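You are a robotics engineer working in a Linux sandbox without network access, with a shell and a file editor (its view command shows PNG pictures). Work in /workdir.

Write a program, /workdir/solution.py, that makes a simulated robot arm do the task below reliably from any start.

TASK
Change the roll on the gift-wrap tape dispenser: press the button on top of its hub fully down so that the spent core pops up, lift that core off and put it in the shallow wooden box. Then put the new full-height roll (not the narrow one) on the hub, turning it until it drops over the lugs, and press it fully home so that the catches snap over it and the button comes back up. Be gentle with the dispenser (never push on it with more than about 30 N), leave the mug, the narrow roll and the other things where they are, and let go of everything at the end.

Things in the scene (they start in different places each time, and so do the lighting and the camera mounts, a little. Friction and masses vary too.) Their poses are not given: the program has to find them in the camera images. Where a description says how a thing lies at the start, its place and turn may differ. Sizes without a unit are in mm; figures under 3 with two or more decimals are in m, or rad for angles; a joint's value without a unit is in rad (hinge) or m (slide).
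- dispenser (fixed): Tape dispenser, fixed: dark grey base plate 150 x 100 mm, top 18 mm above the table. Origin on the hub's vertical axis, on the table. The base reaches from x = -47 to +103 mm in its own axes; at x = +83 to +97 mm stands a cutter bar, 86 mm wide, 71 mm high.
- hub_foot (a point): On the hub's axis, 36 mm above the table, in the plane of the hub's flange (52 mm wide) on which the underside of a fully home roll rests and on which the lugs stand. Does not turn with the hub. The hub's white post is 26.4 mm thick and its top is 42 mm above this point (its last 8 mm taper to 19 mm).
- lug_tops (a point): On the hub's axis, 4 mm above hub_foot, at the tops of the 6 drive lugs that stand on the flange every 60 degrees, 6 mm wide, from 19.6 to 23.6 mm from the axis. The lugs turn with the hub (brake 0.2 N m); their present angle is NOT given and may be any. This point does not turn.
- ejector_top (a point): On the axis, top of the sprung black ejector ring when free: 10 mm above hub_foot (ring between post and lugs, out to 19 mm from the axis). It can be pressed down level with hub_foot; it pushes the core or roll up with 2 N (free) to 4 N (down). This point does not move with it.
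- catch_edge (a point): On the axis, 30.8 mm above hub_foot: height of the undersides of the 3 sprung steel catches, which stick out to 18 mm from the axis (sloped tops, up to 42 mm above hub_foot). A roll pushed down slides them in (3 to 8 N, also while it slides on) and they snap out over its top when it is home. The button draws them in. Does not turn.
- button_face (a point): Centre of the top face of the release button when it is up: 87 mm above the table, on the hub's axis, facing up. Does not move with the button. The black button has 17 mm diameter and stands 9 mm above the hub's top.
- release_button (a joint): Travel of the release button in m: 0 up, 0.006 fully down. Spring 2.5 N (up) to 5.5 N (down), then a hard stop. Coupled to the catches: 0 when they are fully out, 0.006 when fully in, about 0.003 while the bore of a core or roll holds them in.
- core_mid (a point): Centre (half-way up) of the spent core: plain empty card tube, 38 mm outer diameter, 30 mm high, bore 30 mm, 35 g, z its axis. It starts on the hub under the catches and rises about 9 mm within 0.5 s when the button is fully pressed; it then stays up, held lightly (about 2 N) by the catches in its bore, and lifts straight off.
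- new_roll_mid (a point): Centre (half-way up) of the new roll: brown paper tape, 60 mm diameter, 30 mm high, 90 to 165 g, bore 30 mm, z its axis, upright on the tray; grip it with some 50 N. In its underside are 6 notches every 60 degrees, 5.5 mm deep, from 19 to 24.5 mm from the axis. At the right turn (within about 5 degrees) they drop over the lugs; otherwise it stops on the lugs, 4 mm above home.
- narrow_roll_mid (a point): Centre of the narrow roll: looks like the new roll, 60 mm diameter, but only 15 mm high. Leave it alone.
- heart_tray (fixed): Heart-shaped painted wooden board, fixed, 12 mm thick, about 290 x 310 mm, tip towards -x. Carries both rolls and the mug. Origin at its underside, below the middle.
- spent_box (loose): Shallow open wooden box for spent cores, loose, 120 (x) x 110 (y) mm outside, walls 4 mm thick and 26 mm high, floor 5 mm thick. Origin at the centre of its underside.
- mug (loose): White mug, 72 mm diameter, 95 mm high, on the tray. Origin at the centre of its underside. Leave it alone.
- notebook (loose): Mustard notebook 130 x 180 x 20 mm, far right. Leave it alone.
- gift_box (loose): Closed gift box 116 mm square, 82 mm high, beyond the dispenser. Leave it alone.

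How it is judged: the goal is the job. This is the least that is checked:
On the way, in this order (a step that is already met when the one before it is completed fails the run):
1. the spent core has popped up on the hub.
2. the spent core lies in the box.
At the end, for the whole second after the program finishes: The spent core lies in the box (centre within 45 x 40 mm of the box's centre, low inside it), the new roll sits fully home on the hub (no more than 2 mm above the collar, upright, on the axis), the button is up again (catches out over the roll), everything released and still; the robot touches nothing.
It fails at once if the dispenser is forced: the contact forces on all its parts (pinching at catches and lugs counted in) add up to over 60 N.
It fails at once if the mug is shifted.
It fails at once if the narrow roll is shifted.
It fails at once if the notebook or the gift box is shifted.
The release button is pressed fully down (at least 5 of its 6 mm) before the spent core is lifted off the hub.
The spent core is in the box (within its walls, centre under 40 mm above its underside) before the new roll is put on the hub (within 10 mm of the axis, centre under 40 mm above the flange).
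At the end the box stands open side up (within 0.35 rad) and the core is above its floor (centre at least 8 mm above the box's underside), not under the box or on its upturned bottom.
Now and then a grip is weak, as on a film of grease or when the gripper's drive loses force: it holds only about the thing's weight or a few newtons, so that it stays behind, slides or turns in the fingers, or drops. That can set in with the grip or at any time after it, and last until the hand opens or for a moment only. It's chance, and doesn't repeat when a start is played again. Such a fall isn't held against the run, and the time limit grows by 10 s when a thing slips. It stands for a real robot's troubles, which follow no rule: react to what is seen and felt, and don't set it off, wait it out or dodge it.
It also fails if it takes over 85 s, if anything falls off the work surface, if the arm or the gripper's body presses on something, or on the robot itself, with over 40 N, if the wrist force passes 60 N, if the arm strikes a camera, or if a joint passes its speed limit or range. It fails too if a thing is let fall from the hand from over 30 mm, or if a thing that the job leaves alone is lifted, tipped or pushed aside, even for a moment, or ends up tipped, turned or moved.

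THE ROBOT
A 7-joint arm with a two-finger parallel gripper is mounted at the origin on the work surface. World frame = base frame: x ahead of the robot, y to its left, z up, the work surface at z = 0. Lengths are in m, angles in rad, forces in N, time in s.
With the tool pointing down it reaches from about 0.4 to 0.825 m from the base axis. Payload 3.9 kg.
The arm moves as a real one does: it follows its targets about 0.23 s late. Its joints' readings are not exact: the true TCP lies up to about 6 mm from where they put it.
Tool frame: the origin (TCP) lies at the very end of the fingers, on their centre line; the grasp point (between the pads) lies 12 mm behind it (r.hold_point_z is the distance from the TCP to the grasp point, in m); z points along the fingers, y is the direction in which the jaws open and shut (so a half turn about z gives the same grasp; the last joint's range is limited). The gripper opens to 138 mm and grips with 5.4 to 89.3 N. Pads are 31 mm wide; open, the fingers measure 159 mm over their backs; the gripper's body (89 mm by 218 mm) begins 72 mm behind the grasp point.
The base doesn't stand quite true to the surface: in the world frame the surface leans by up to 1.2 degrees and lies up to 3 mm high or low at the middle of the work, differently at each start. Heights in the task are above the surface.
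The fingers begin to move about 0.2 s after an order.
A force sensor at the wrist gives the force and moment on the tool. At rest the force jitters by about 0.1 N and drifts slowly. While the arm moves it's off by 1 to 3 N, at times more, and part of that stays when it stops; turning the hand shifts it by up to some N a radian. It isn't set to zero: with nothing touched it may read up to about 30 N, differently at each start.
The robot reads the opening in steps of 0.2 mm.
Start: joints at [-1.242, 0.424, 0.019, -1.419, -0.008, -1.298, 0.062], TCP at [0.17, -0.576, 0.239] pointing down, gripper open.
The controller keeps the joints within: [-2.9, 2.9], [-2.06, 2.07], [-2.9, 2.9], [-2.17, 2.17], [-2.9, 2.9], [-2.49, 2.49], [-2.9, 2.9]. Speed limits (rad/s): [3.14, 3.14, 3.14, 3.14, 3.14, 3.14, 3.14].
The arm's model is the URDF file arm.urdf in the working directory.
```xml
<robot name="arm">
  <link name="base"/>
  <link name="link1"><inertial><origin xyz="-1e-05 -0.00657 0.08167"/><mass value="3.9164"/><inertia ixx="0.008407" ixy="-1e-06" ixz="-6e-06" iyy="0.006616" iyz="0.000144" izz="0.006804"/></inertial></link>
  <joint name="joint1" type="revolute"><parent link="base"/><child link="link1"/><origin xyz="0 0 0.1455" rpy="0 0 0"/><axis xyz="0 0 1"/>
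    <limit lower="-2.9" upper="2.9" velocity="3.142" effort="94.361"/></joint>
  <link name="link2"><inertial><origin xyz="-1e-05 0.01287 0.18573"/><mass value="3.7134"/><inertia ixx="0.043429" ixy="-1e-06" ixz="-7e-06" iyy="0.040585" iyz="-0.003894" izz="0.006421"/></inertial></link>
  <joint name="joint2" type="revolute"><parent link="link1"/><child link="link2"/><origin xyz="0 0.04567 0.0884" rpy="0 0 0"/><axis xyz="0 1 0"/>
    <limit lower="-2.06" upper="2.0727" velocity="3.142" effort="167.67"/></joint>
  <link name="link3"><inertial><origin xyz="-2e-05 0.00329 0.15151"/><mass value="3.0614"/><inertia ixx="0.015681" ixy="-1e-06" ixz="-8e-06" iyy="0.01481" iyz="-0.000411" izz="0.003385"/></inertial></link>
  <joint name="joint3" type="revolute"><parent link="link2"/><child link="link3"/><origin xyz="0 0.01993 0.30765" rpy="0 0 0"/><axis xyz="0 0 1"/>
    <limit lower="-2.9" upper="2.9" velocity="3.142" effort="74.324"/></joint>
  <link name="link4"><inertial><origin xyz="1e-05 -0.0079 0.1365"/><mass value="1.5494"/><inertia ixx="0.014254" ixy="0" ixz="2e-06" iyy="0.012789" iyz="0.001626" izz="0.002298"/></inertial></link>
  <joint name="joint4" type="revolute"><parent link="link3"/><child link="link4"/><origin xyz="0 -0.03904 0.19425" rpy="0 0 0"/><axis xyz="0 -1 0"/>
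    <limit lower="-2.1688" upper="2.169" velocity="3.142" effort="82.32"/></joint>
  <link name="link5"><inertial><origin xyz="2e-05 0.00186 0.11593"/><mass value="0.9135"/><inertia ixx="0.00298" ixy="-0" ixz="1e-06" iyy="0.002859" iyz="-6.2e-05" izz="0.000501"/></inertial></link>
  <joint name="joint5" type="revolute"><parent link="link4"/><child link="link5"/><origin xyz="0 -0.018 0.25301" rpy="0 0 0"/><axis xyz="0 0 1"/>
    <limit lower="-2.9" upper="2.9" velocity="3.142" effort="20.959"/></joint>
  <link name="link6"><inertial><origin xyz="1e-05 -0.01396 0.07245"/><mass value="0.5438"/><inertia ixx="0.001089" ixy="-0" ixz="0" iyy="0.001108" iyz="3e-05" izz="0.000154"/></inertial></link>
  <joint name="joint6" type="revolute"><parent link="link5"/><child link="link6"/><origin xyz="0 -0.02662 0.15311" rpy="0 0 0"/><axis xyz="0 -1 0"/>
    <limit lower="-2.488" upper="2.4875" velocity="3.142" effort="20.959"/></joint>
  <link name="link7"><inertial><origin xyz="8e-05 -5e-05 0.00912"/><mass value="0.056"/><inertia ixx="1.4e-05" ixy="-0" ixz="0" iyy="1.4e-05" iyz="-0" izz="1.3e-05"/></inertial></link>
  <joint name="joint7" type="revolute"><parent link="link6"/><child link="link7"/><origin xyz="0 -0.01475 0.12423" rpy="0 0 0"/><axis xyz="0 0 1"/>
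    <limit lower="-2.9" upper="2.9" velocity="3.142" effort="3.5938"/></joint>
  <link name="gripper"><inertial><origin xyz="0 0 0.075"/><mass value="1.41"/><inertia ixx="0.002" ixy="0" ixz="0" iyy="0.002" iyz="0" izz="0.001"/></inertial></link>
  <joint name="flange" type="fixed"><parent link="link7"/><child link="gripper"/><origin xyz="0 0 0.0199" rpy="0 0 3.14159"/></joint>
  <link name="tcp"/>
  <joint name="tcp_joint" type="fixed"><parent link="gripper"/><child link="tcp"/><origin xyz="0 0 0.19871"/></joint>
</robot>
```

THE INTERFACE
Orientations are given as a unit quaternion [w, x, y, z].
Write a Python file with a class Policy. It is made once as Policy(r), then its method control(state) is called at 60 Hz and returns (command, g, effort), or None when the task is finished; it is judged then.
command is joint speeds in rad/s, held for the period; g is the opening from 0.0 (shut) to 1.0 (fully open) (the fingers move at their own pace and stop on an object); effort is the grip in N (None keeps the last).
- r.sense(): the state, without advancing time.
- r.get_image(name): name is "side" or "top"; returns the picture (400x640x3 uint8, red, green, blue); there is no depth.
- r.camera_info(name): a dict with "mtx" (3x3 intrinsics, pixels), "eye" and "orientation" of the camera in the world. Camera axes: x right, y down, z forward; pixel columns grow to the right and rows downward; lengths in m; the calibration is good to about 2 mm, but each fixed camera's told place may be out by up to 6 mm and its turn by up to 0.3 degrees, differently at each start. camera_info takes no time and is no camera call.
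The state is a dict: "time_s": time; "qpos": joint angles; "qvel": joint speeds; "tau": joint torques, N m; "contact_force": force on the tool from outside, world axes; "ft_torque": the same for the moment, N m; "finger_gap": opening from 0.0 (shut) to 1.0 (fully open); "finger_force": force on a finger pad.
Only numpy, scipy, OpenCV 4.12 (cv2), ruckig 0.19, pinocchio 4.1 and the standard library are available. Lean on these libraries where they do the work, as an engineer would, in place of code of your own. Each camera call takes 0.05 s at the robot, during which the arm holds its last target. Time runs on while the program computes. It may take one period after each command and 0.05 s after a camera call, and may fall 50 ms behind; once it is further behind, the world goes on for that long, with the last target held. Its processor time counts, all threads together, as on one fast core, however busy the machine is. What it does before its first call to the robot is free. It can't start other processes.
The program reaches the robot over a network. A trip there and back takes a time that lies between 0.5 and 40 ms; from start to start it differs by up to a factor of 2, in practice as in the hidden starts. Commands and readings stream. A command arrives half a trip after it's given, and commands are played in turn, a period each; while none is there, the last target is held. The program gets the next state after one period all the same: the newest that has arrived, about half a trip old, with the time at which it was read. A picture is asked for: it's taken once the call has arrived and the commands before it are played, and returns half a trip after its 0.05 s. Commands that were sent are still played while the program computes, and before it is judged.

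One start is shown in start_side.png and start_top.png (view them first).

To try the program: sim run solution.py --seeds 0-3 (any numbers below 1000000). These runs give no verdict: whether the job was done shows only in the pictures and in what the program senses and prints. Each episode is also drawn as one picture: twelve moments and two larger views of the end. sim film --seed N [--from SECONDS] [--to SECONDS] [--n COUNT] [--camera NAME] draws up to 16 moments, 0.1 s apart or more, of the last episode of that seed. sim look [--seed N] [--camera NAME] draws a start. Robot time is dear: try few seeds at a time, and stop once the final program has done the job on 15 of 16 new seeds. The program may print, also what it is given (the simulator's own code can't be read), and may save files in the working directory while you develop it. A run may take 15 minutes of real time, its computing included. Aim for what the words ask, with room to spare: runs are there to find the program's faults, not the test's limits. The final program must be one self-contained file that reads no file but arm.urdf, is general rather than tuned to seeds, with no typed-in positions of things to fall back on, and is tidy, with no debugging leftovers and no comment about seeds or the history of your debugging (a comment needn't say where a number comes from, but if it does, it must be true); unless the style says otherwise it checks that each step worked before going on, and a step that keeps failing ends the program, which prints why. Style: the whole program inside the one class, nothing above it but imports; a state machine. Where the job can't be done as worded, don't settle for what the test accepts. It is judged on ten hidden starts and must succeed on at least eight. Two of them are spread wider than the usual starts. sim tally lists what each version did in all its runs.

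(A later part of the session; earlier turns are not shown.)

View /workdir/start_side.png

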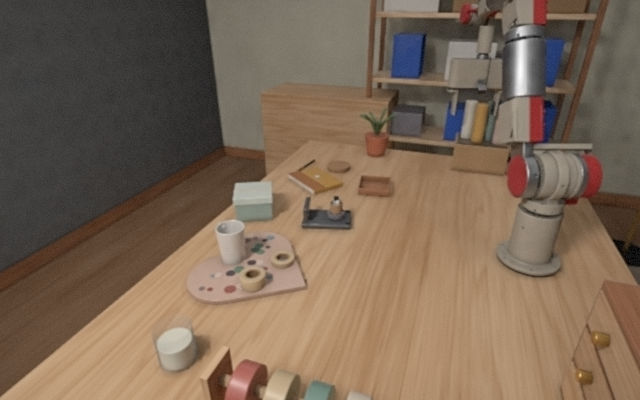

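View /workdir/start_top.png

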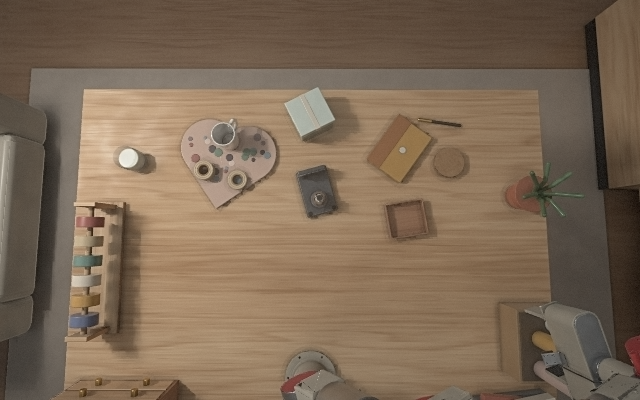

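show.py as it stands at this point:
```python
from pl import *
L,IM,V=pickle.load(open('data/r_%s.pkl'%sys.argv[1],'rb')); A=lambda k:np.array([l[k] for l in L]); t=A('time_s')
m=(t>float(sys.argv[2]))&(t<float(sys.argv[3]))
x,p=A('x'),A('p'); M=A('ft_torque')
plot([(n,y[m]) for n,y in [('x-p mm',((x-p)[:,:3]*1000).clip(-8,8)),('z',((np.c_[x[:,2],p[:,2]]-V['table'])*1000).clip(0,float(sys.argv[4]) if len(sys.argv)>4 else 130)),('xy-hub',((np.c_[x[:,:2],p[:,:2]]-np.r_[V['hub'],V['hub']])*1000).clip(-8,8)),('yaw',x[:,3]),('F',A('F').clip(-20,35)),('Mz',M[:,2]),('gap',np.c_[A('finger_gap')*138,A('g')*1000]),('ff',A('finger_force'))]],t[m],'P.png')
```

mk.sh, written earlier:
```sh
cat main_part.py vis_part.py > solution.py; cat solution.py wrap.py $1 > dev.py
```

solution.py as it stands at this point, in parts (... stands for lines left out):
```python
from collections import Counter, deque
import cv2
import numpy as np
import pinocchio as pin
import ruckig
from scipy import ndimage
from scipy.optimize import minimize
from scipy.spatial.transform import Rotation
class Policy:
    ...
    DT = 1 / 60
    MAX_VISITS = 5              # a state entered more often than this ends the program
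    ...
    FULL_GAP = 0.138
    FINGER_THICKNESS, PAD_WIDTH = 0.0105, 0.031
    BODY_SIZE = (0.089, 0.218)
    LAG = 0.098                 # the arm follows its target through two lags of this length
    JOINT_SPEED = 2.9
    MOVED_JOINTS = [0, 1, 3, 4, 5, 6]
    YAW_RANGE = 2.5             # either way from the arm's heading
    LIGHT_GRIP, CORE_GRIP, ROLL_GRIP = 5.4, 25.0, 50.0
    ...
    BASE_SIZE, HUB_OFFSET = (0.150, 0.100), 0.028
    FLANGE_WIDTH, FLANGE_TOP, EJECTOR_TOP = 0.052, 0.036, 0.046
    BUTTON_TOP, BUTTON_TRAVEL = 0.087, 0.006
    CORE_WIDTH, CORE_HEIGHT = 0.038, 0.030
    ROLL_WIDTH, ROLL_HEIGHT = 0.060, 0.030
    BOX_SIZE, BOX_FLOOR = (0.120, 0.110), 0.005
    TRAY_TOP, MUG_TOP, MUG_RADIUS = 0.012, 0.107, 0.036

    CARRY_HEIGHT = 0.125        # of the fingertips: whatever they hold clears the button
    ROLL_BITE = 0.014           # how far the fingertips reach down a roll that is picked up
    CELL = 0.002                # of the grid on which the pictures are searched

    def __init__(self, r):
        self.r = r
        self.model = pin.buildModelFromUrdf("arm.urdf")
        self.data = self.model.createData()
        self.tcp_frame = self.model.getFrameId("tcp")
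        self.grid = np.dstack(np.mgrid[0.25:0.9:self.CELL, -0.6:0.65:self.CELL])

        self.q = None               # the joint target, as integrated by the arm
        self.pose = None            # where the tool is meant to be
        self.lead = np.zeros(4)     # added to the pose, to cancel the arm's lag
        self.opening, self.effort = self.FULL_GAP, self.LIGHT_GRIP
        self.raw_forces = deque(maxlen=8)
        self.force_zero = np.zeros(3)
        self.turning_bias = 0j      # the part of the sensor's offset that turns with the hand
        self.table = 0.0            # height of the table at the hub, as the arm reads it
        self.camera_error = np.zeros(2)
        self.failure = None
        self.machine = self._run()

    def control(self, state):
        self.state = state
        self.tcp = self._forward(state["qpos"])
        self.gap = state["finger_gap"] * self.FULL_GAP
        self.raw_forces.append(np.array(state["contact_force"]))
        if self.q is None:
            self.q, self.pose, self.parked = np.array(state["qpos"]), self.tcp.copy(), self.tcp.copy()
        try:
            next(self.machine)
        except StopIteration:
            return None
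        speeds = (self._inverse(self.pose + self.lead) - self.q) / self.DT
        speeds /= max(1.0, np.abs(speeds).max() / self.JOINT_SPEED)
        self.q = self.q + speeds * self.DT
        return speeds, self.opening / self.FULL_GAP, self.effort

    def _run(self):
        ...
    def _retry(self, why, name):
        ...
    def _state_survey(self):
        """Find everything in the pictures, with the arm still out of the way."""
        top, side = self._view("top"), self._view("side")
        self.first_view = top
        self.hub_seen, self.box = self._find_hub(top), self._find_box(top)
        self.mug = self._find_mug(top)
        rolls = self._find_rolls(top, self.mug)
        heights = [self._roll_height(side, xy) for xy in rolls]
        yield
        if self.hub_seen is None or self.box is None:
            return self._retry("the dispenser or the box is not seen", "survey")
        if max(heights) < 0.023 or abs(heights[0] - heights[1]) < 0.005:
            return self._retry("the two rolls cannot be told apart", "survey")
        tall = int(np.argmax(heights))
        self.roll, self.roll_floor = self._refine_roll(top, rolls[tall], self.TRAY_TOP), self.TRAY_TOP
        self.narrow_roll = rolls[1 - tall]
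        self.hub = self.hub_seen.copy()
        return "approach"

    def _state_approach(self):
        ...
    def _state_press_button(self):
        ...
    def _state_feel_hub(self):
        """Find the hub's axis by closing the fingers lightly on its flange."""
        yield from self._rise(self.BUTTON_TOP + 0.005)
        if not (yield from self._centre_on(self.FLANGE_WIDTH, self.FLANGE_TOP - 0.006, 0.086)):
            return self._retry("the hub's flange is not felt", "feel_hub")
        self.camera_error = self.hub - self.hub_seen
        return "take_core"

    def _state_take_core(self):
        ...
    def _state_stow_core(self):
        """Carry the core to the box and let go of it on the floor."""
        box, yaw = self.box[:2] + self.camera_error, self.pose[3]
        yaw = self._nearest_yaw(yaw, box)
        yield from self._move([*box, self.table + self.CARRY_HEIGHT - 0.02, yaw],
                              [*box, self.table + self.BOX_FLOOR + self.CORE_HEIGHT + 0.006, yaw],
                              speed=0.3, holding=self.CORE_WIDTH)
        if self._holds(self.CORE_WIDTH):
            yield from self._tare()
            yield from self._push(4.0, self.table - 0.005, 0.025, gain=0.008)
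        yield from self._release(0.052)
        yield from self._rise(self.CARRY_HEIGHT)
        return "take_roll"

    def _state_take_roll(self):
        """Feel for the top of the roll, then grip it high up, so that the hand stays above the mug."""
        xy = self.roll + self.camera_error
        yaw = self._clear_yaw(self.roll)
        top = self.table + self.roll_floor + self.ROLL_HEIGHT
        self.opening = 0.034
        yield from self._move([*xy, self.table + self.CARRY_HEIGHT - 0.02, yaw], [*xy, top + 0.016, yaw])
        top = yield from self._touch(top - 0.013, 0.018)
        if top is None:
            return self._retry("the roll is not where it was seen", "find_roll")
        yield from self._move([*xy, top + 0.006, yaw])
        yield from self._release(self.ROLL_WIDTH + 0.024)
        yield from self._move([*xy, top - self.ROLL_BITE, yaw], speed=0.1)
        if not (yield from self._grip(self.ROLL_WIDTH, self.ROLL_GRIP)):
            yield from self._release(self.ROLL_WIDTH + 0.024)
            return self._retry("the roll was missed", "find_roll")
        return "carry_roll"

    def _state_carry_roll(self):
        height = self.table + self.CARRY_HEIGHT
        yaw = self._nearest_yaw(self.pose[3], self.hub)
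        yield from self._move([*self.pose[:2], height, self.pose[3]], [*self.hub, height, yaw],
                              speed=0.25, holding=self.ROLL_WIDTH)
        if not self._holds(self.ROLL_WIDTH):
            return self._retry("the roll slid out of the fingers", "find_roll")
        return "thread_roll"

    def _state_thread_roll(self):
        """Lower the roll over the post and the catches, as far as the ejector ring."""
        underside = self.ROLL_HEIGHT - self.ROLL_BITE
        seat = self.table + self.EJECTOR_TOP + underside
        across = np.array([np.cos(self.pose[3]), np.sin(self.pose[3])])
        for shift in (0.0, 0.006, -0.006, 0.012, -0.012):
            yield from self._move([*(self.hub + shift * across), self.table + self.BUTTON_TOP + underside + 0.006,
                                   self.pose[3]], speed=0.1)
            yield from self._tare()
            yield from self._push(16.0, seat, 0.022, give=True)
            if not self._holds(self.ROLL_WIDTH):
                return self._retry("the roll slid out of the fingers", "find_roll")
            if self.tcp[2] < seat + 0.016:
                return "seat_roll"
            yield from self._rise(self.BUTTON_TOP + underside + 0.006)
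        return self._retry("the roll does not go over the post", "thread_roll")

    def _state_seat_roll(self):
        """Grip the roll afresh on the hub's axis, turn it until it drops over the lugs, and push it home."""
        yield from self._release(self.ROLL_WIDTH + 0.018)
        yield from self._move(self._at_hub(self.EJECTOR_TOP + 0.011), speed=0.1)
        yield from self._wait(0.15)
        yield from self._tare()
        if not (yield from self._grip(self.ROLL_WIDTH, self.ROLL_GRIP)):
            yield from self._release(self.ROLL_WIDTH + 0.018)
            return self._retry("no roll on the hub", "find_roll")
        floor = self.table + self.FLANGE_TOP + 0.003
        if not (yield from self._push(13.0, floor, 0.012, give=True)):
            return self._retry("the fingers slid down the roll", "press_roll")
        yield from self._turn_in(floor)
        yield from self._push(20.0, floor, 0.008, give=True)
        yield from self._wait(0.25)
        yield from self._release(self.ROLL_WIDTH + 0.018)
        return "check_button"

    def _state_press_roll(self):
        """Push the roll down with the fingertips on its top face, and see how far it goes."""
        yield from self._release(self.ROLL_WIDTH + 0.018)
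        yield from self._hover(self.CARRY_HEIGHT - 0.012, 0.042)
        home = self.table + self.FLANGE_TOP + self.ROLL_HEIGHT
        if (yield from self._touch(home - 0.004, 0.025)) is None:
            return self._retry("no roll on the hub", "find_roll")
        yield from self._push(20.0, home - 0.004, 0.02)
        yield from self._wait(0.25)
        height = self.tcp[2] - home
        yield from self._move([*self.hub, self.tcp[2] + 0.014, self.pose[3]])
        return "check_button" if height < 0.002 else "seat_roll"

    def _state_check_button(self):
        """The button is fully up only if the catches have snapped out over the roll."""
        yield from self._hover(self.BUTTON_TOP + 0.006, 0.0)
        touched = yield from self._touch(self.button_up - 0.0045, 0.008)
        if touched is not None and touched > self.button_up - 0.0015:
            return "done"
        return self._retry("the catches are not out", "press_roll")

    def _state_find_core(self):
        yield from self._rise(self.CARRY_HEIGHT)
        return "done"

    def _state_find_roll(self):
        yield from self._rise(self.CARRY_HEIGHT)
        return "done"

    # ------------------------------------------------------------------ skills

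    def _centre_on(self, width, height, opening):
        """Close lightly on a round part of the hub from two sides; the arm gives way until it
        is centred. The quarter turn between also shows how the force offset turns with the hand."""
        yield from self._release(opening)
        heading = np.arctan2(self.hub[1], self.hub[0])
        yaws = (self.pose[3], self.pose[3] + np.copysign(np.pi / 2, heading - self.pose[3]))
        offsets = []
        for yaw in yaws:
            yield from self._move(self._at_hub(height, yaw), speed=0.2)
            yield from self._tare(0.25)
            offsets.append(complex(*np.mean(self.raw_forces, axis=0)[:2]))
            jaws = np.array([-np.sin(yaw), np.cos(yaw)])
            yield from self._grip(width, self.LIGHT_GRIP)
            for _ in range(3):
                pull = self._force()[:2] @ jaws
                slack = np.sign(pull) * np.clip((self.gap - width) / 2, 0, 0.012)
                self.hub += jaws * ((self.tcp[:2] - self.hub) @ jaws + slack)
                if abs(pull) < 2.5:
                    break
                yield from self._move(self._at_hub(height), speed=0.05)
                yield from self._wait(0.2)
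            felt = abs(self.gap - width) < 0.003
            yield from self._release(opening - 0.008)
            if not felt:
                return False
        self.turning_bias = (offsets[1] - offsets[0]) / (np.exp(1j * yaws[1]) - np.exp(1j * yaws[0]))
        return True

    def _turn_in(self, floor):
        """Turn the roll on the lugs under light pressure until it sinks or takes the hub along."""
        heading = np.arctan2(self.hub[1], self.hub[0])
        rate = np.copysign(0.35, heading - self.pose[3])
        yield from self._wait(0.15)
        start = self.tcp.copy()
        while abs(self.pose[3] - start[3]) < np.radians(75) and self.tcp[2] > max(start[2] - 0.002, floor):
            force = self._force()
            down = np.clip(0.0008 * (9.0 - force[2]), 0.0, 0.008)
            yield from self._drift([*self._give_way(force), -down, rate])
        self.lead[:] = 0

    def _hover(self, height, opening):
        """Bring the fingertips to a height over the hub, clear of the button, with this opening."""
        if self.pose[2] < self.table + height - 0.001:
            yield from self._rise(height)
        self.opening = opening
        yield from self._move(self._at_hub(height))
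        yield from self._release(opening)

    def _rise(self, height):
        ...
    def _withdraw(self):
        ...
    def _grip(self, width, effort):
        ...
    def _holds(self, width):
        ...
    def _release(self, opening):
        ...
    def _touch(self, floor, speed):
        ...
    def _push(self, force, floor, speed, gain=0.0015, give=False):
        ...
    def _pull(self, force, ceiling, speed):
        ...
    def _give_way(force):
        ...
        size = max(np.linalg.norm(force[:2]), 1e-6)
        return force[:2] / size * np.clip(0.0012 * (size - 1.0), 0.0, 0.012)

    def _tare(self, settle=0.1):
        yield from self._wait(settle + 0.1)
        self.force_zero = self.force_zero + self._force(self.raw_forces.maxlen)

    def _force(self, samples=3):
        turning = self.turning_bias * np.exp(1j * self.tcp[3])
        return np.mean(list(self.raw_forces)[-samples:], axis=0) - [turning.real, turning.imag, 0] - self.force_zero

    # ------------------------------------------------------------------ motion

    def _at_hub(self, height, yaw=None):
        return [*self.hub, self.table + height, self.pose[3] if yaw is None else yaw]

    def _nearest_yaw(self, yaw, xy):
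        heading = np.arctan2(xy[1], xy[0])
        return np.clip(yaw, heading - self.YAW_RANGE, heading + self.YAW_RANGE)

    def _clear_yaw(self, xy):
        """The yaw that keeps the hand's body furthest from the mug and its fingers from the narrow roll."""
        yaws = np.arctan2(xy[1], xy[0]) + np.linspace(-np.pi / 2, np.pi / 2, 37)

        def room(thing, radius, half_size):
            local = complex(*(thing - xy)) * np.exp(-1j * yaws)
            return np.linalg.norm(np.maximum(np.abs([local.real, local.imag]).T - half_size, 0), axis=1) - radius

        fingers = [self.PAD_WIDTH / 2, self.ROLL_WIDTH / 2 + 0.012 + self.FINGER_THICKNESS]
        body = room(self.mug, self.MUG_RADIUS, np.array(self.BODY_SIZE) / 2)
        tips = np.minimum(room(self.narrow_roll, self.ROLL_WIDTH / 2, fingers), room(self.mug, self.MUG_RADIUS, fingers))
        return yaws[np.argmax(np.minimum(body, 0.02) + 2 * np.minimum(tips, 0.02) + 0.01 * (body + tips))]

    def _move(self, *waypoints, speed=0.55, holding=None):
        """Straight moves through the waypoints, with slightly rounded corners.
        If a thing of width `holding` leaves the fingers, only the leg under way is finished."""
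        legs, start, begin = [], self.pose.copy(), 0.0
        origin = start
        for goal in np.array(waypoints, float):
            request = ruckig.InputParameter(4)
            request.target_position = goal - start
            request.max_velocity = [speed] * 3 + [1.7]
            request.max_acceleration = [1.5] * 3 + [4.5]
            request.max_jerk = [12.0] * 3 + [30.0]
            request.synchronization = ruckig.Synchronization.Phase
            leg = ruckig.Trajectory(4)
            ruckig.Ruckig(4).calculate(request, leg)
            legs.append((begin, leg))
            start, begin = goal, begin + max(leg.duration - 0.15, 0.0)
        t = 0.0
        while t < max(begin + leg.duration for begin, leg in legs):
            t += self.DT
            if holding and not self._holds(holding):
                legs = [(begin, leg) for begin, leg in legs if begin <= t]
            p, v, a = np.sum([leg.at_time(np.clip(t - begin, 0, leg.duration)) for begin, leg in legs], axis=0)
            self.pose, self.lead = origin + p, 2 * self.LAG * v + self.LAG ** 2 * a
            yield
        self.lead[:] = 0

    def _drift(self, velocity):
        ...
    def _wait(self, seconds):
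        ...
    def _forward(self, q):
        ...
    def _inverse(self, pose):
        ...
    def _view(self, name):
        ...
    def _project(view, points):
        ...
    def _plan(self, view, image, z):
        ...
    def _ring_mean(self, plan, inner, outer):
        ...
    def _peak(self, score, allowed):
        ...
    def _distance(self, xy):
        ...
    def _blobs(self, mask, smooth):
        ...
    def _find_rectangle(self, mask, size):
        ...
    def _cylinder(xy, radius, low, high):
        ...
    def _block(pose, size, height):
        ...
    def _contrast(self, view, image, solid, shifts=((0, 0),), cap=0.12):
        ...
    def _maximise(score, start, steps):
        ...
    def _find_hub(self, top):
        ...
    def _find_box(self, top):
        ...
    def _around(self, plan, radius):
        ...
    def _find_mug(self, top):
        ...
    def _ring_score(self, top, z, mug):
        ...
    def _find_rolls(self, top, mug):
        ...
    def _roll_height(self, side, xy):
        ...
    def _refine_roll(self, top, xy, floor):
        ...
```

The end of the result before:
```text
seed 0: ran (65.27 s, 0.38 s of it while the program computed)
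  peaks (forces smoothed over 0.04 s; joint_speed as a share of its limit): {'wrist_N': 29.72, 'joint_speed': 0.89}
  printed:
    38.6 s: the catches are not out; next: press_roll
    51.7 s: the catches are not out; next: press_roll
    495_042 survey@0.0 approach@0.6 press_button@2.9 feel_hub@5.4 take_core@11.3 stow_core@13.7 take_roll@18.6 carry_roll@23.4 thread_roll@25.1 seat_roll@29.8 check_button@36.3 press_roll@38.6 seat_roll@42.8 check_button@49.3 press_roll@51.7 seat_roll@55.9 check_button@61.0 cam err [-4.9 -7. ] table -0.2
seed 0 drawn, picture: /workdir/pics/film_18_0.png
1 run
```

```bash
cd /workdir; python3 show.py 495_042 0 26; cp P.png P1.png; python3 show.py 495_042 24.5 64 100
```

View /workdir/P1.png

View /workdir/P.png

View /workdir/pics/film_18_0.png

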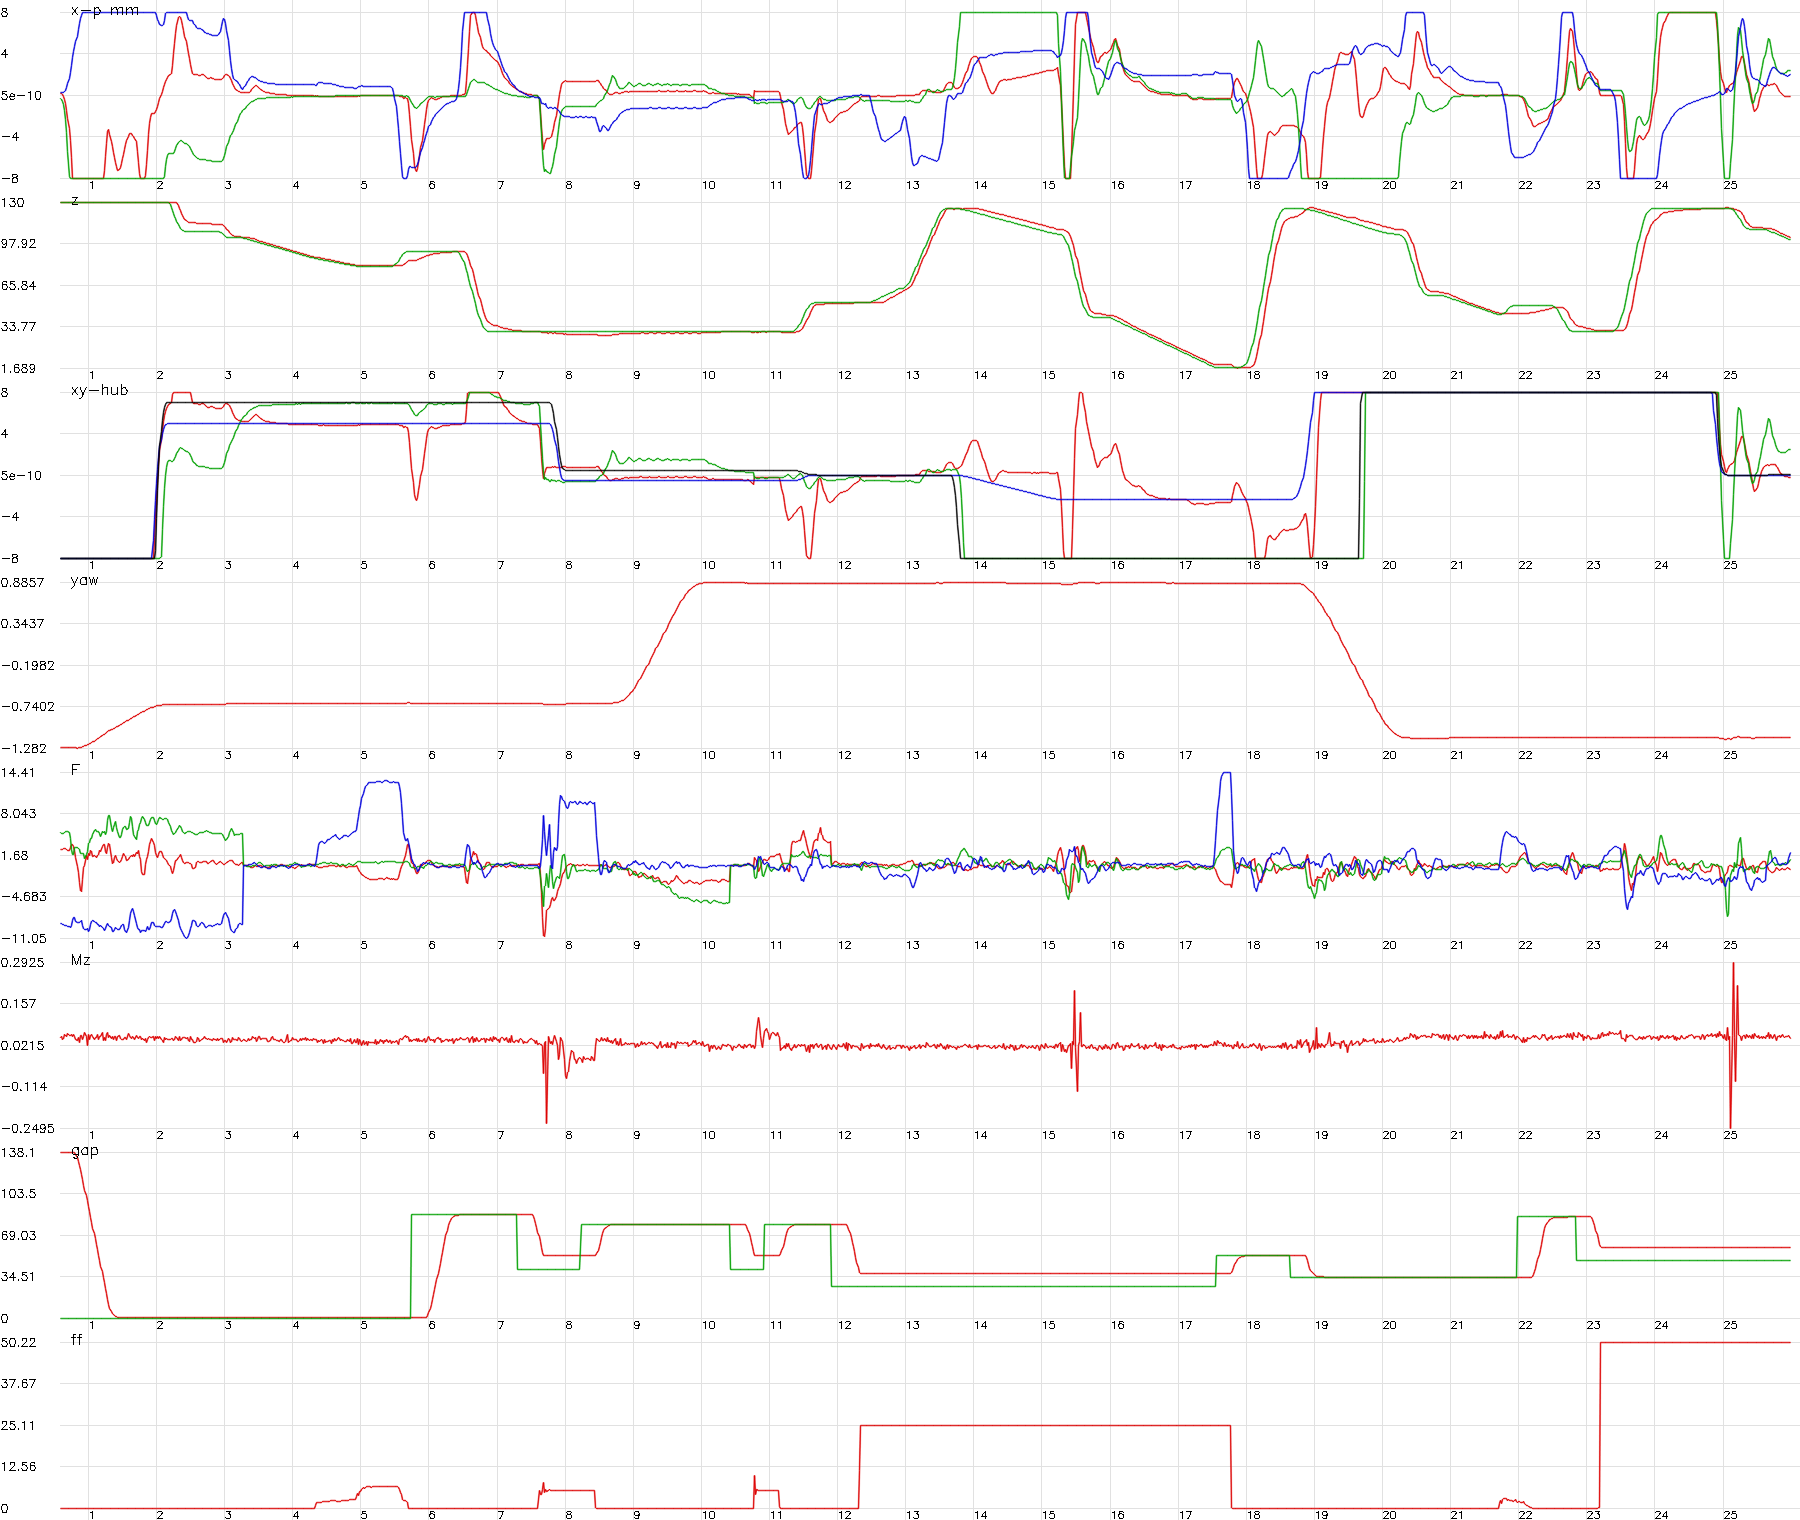

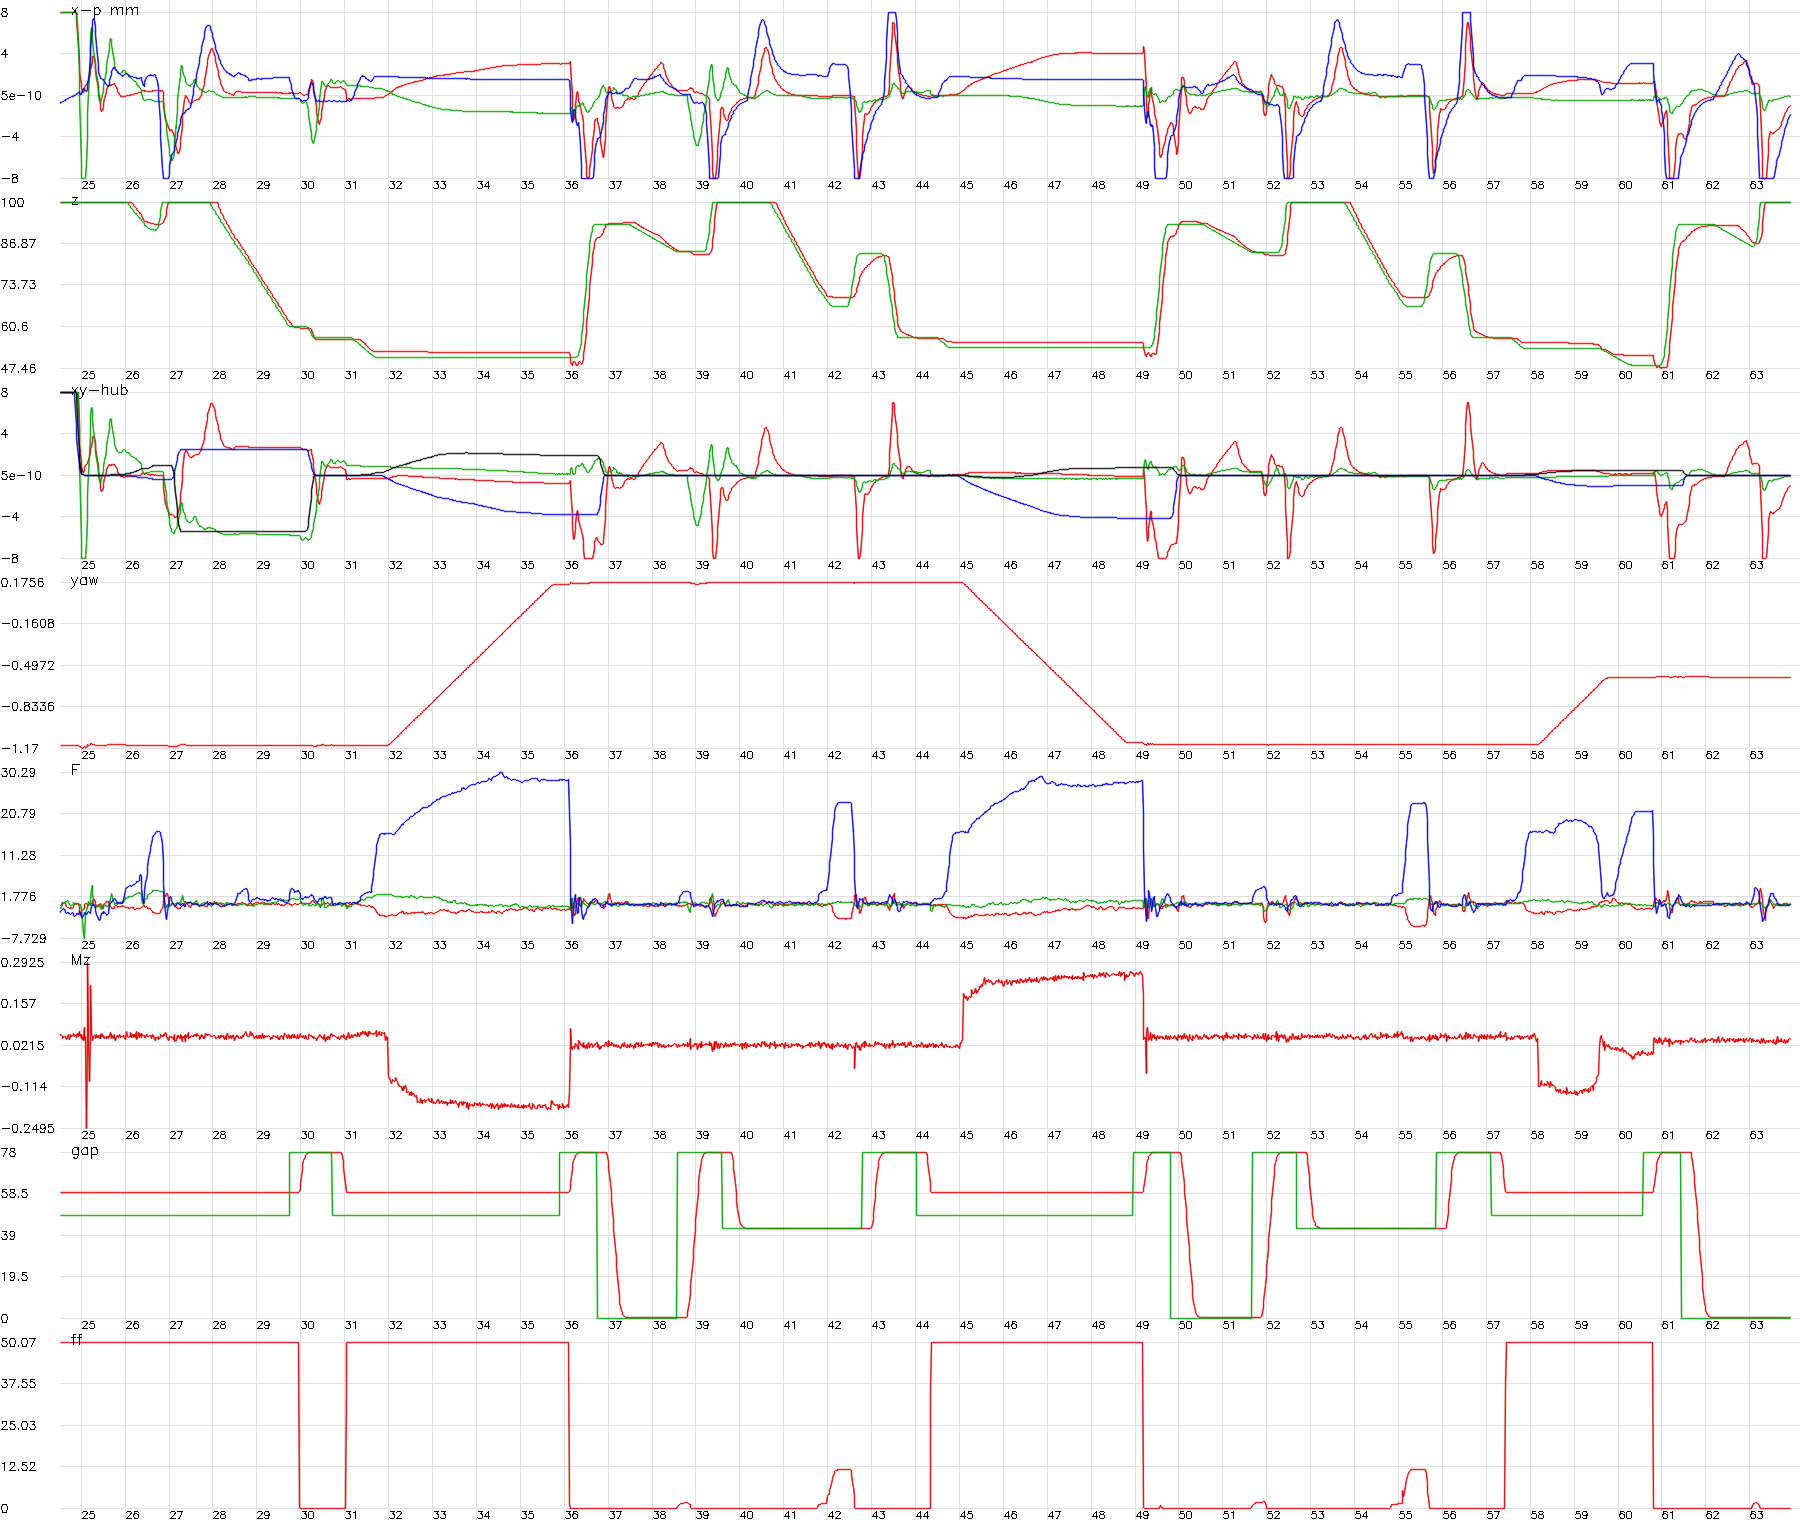

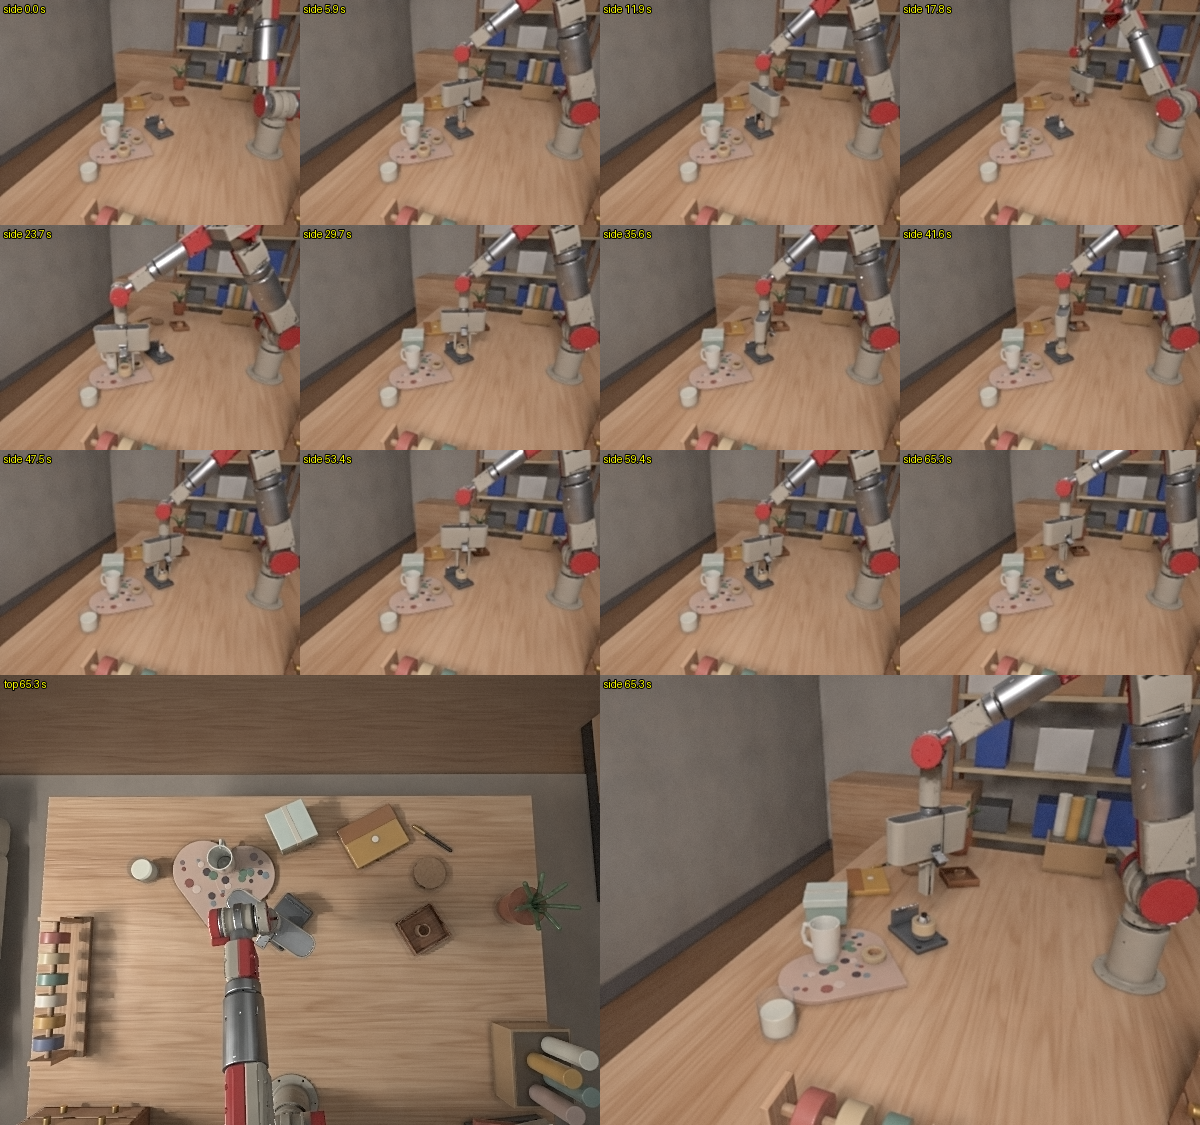

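```bash
cd /workdir; python3 - <<'E'
s=open('main_part.py').read()
def rep(a,b,new):
    global s
    i=s.index(a); j=s.index(b,i); s=s[:i]+new+s[j:]
def sub(a,b):
    global s
    assert a in s,a
    s=s.replace(a,b)
rep('    def _state_take_roll','    def _state_carry_roll','''    def _state_take_roll(self):
        """Feel for the top of the roll, centre it with a light grip, then grip it from another
        side. Both grips are high up, so that the hand's body stays above the mug."""
        xy = self.roll + self.camera_error
        yaws = self._clear_yaws(self.roll)
        top = self.table + self.roll_floor + self.ROLL_HEIGHT
        self.opening = 0.034
        yield from self._move([*xy, self.table + self.CARRY_HEIGHT, yaws[0]], [*xy, top + 0.018, yaws[0]])
        top = yield from self._touch(top - 0.014, 0.02)
        if top is None:
            return self._retry("the roll is not where it was seen", "find_roll")
        yield from self._move([*xy, top + 0.006, yaws[0]], speed=0.04)
        for yaw, bite, effort in zip(yaws, (0.008, self.ROLL_BITE), (12.0, self.ROLL_GRIP)):
            yield from self._release(self.ROLL_WIDTH + self.ROLL_ROOM)
            yield from self._move([*xy, self.pose[2], yaw])
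            if (yield from self._touch(top - bite + 0.001, 0.025)) is not None:
                return self._retry("a finger came down on the roll", "find_roll")
            if not (yield from self._grip(self.ROLL_WIDTH, effort)):
                return self._retry("the roll was missed", "find_roll")
        return "carry_roll"

''')
rep('    def _clear_yaw','    def _move','''    def _clear_yaws(self, xy):
        """Two yaws at least 60 degrees apart for gripping the roll at xy, with the fingers clear of the
        mug all the way between them and, at the second, of the narrow roll; the body too if it can be."""
        step = np.radians(5)
        yaws = np.arctan2(xy[1], xy[0]) + step * np.arange(-26, 27)

        def room(thing, radius, half_size):
            local = complex(*(thing - xy)) * np.exp(-1j * yaws)
            return np.linalg.norm(np.maximum(np.abs([local.real, local.imag]).T - half_size, 0), axis=1) - radius

        fingers = [self.PAD_WIDTH / 2, (self.ROLL_WIDTH + self.ROLL_ROOM) / 2 + self.FINGER_THICKNESS]
        mug = np.minimum(room(self.mug, self.MUG_RADIUS, fingers), 0.025)
        narrow = np.minimum(room(self.narrow_roll, self.ROLL_WIDTH / 2, fingers), 0.02)
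        body = np.minimum(room(self.mug, self.MUG_RADIUS, np.array(self.BODY_SIZE) / 2), 0.015)

        def merit(pair):
            low, high = sorted(pair)
            return (3 * mug[low:high + 1].min() + narrow[pair[1]] + 0.3 * narrow[pair[0]] + body[pair[1]]
                    + 0.0005 * (high - low) - 0.002 * abs(yaws[pair[0]] - self.pose[3]))

        pairs = [(a, b) for a in range(len(yaws)) for b in range(len(yaws)) if 12 <= abs(a - b) <= 18]
        return yaws[list(max(pairs, key=merit))]

''')
sub('''    CELL = 0.002 ''','''    ROLL_ROOM = 0.024           # how much wider than the roll the fingers open around it
    CELL = 0.002 ''')
rep('    def _turn_in','    def _hover','''    def _turn_in(self, floor):
        """Turn the roll on the lugs, pressing too lightly for friction to take the hub along,
        until it has dropped over them and the hub's brake is felt."""
        heading = np.arctan2(self.hub[1], self.hub[0])
        rate = np.copysign(0.35, heading - self.pose[3])
        end = self.pose[3] + np.copysign(np.radians(80), rate)
        moments = deque([0.0] * 8, maxlen=8)
        while (end - self.pose[3]) * rate > 0 and abs(np.mean(moments)) < 0.16 and self.tcp[2] > floor:
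            moments.append(self._wrench(1)[5])
            down = np.clip(0.0012 * (7.0 - self._wrench()[2]), -0.001, 0.008)
            yield from self._drift([0, 0, -down, rate])
        self.lead[:] = 0

''')
sub('self._force(','self._wrench(')
sub('def _force(','def _wrench(')
sub('''self.raw_forces.append(np.array(state["contact_force"]))''','''self.raw_wrenches.append(np.r_[state["contact_force"], state["ft_torque"]])''')
sub('raw_forces','raw_wrenches'); sub('force_zero = np.zeros(3)','force_zero = np.zeros(6)'); sub('force_zero','wrench_zero')
sub("return np.mean(list(self.raw_wrenches)[-samples:], axis=0) - [turning.real, turning.imag, 0] - self.wrench_zero",
"mean = np.mean(list(self.raw_wrenches)[-samples:], axis=0)\n        return mean - [turning.real, turning.imag, 0, 0, 0, 0] - self.wrench_zero")
sub("self._push(13.0, floor, 0.012, give=True)","self._push(6.0, floor, 0.010, gain=0.002)")
sub("self._push(20.0, floor, 0.008, give=True)","self._push(18.0, floor, 0.008)")
sub("self._push(20.0, home - 0.004, 0.02)","self._push(18.0, home - 0.004, 0.015)")
sub("[1.5] * 3 + [4.5]","[1.1] * 3 + [4.0]"); sub("[12.0] * 3 + [30.0]","[6.0] * 3 + [25.0]"); sub("speed=0.55","speed=0.5")
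sub('''        yield from self._wait(settle + 0.1)
''','''        for _ in range(40):
            if np.linalg.norm(self.tcp[:3] - self.pose[:3]) < 0.002:
                break
            yield
        yield from self._wait(settle + 0.1)
''')
sub("self.table + self.BUTTON_TOP + underside + 0.006,","self.table + self.BUTTON_TOP + underside + 0.008,")
sub("self._rise(self.BUTTON_TOP + underside + 0.006)","self._rise(self.BUTTON_TOP + underside + 0.008)")
sub("self._rise(self.BUTTON_TOP + 0.005)","self._rise(self.BUTTON_TOP + 0.008)")
rep('    def _state_find_core','    # ------------------------------------------------------------------ skills','''    def _state_find_core(self):
        yield from self._look_again()
        return "done"

    def _state_find_roll(self):
        yield from self._look_again()
        return "done"

    def _look_again(self):
        yield from self._rise(self.CARRY_HEIGHT)
        yield from self._move(self.parked)
        yield from self._wait(0.2)
        self._view("side")
        return self._view("top")

''')
sub('''            yield from self._push(4.0, self.table - 0.005, 0.025, gain=0.008)
''','''            yield from self._push(4.0, self.table - 0.005, 0.025, gain=0.008)
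        if not self._holds(self.CORE_WIDTH):
            return self._retry("the core slid out of the fingers", "find_core")
''')
sub('''        if top is None:
            return self._retry("the roll is not''','''        self._view("top")
        if top is None:
            return self._retry("the roll is not''')
open('main_part.py','w').write(s)
E
sed -i 's/s._force()/s._wrench()[:3]/' wrap.py; sh mk.sh; sim run dev.py --seeds 1-4
```

```text
seed 1: ran (32.27 s, 0.41 s of it while the program computed)
  peaks (forces smoothed over 0.04 s; joint_speed as a share of its limit): {'wrist_N': 13.28, 'joint_speed': 0.55}
  printed:
    26.5 s: a finger came down on the roll; next: find_roll
    446_093 survey@0.0 approach@0.6 press_button@3.4 feel_hub@6.1 take_core@13.2 stow_core@15.7 take_roll@20.9 find_roll@26.5 cam err [  1.3 -14.8] table -1.5
seed 2: ran (43.98 s, 0.47 s of it while the program computed)
  peaks (forces smoothed over 0.04 s; joint_speed as a share of its limit): {'wrist_N': 18.76, 'joint_speed': 0.55}
  printed:
    536_087 survey@0.0 approach@0.6 press_button@3.0 feel_hub@6.1 take_core@12.6 stow_core@15.1 take_roll@20.6 carry_roll@29.2 thread_roll@31.3 seat_roll@34.9 check_button@39.2 cam err [-7.6 -6.3] table -5.5
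seed 3: ran (31.99 s, 0.38 s of it while the program computed)
  peaks (forces smoothed over 0.04 s; joint_speed as a share of its limit): {'wrist_N': 12.34, 'joint_speed': 0.55}
  printed:
    26.4 s: a finger came down on the roll; next: find_roll
    552_077 survey@0.0 approach@0.6 press_button@3.1 feel_hub@6.3 take_core@13.0 stow_core@15.5 take_roll@20.8 find_roll@26.4 cam err [-8.9  0.3] table -7.0
seed 4: ran (34.22 s, 0.33 s of it while the program computed)
  peaks (forces smoothed over 0.04 s; joint_speed as a share of its limit): {'wrist_N': 15.51, 'joint_speed': 0.62}
  printed:
    29.1 s: a finger came down on the roll; next: find_roll
    511_114 survey@0.0 approach@0.6 press_button@2.9 feel_hub@6.2 take_core@15.1 stow_core@17.6 take_roll@22.8 find_roll@29.1 cam err [-0.2 -2.6] table 0.4
seed 1 drawn, picture: /workdir/pics/film_22_1.png
seed 2 drawn, picture: /workdir/pics/film_22_2.png
seed 3 drawn, picture: /workdir/pics/film_22_3.png
seed 4 drawn, picture: /workdir/pics/film_22_4.png
4 run
```

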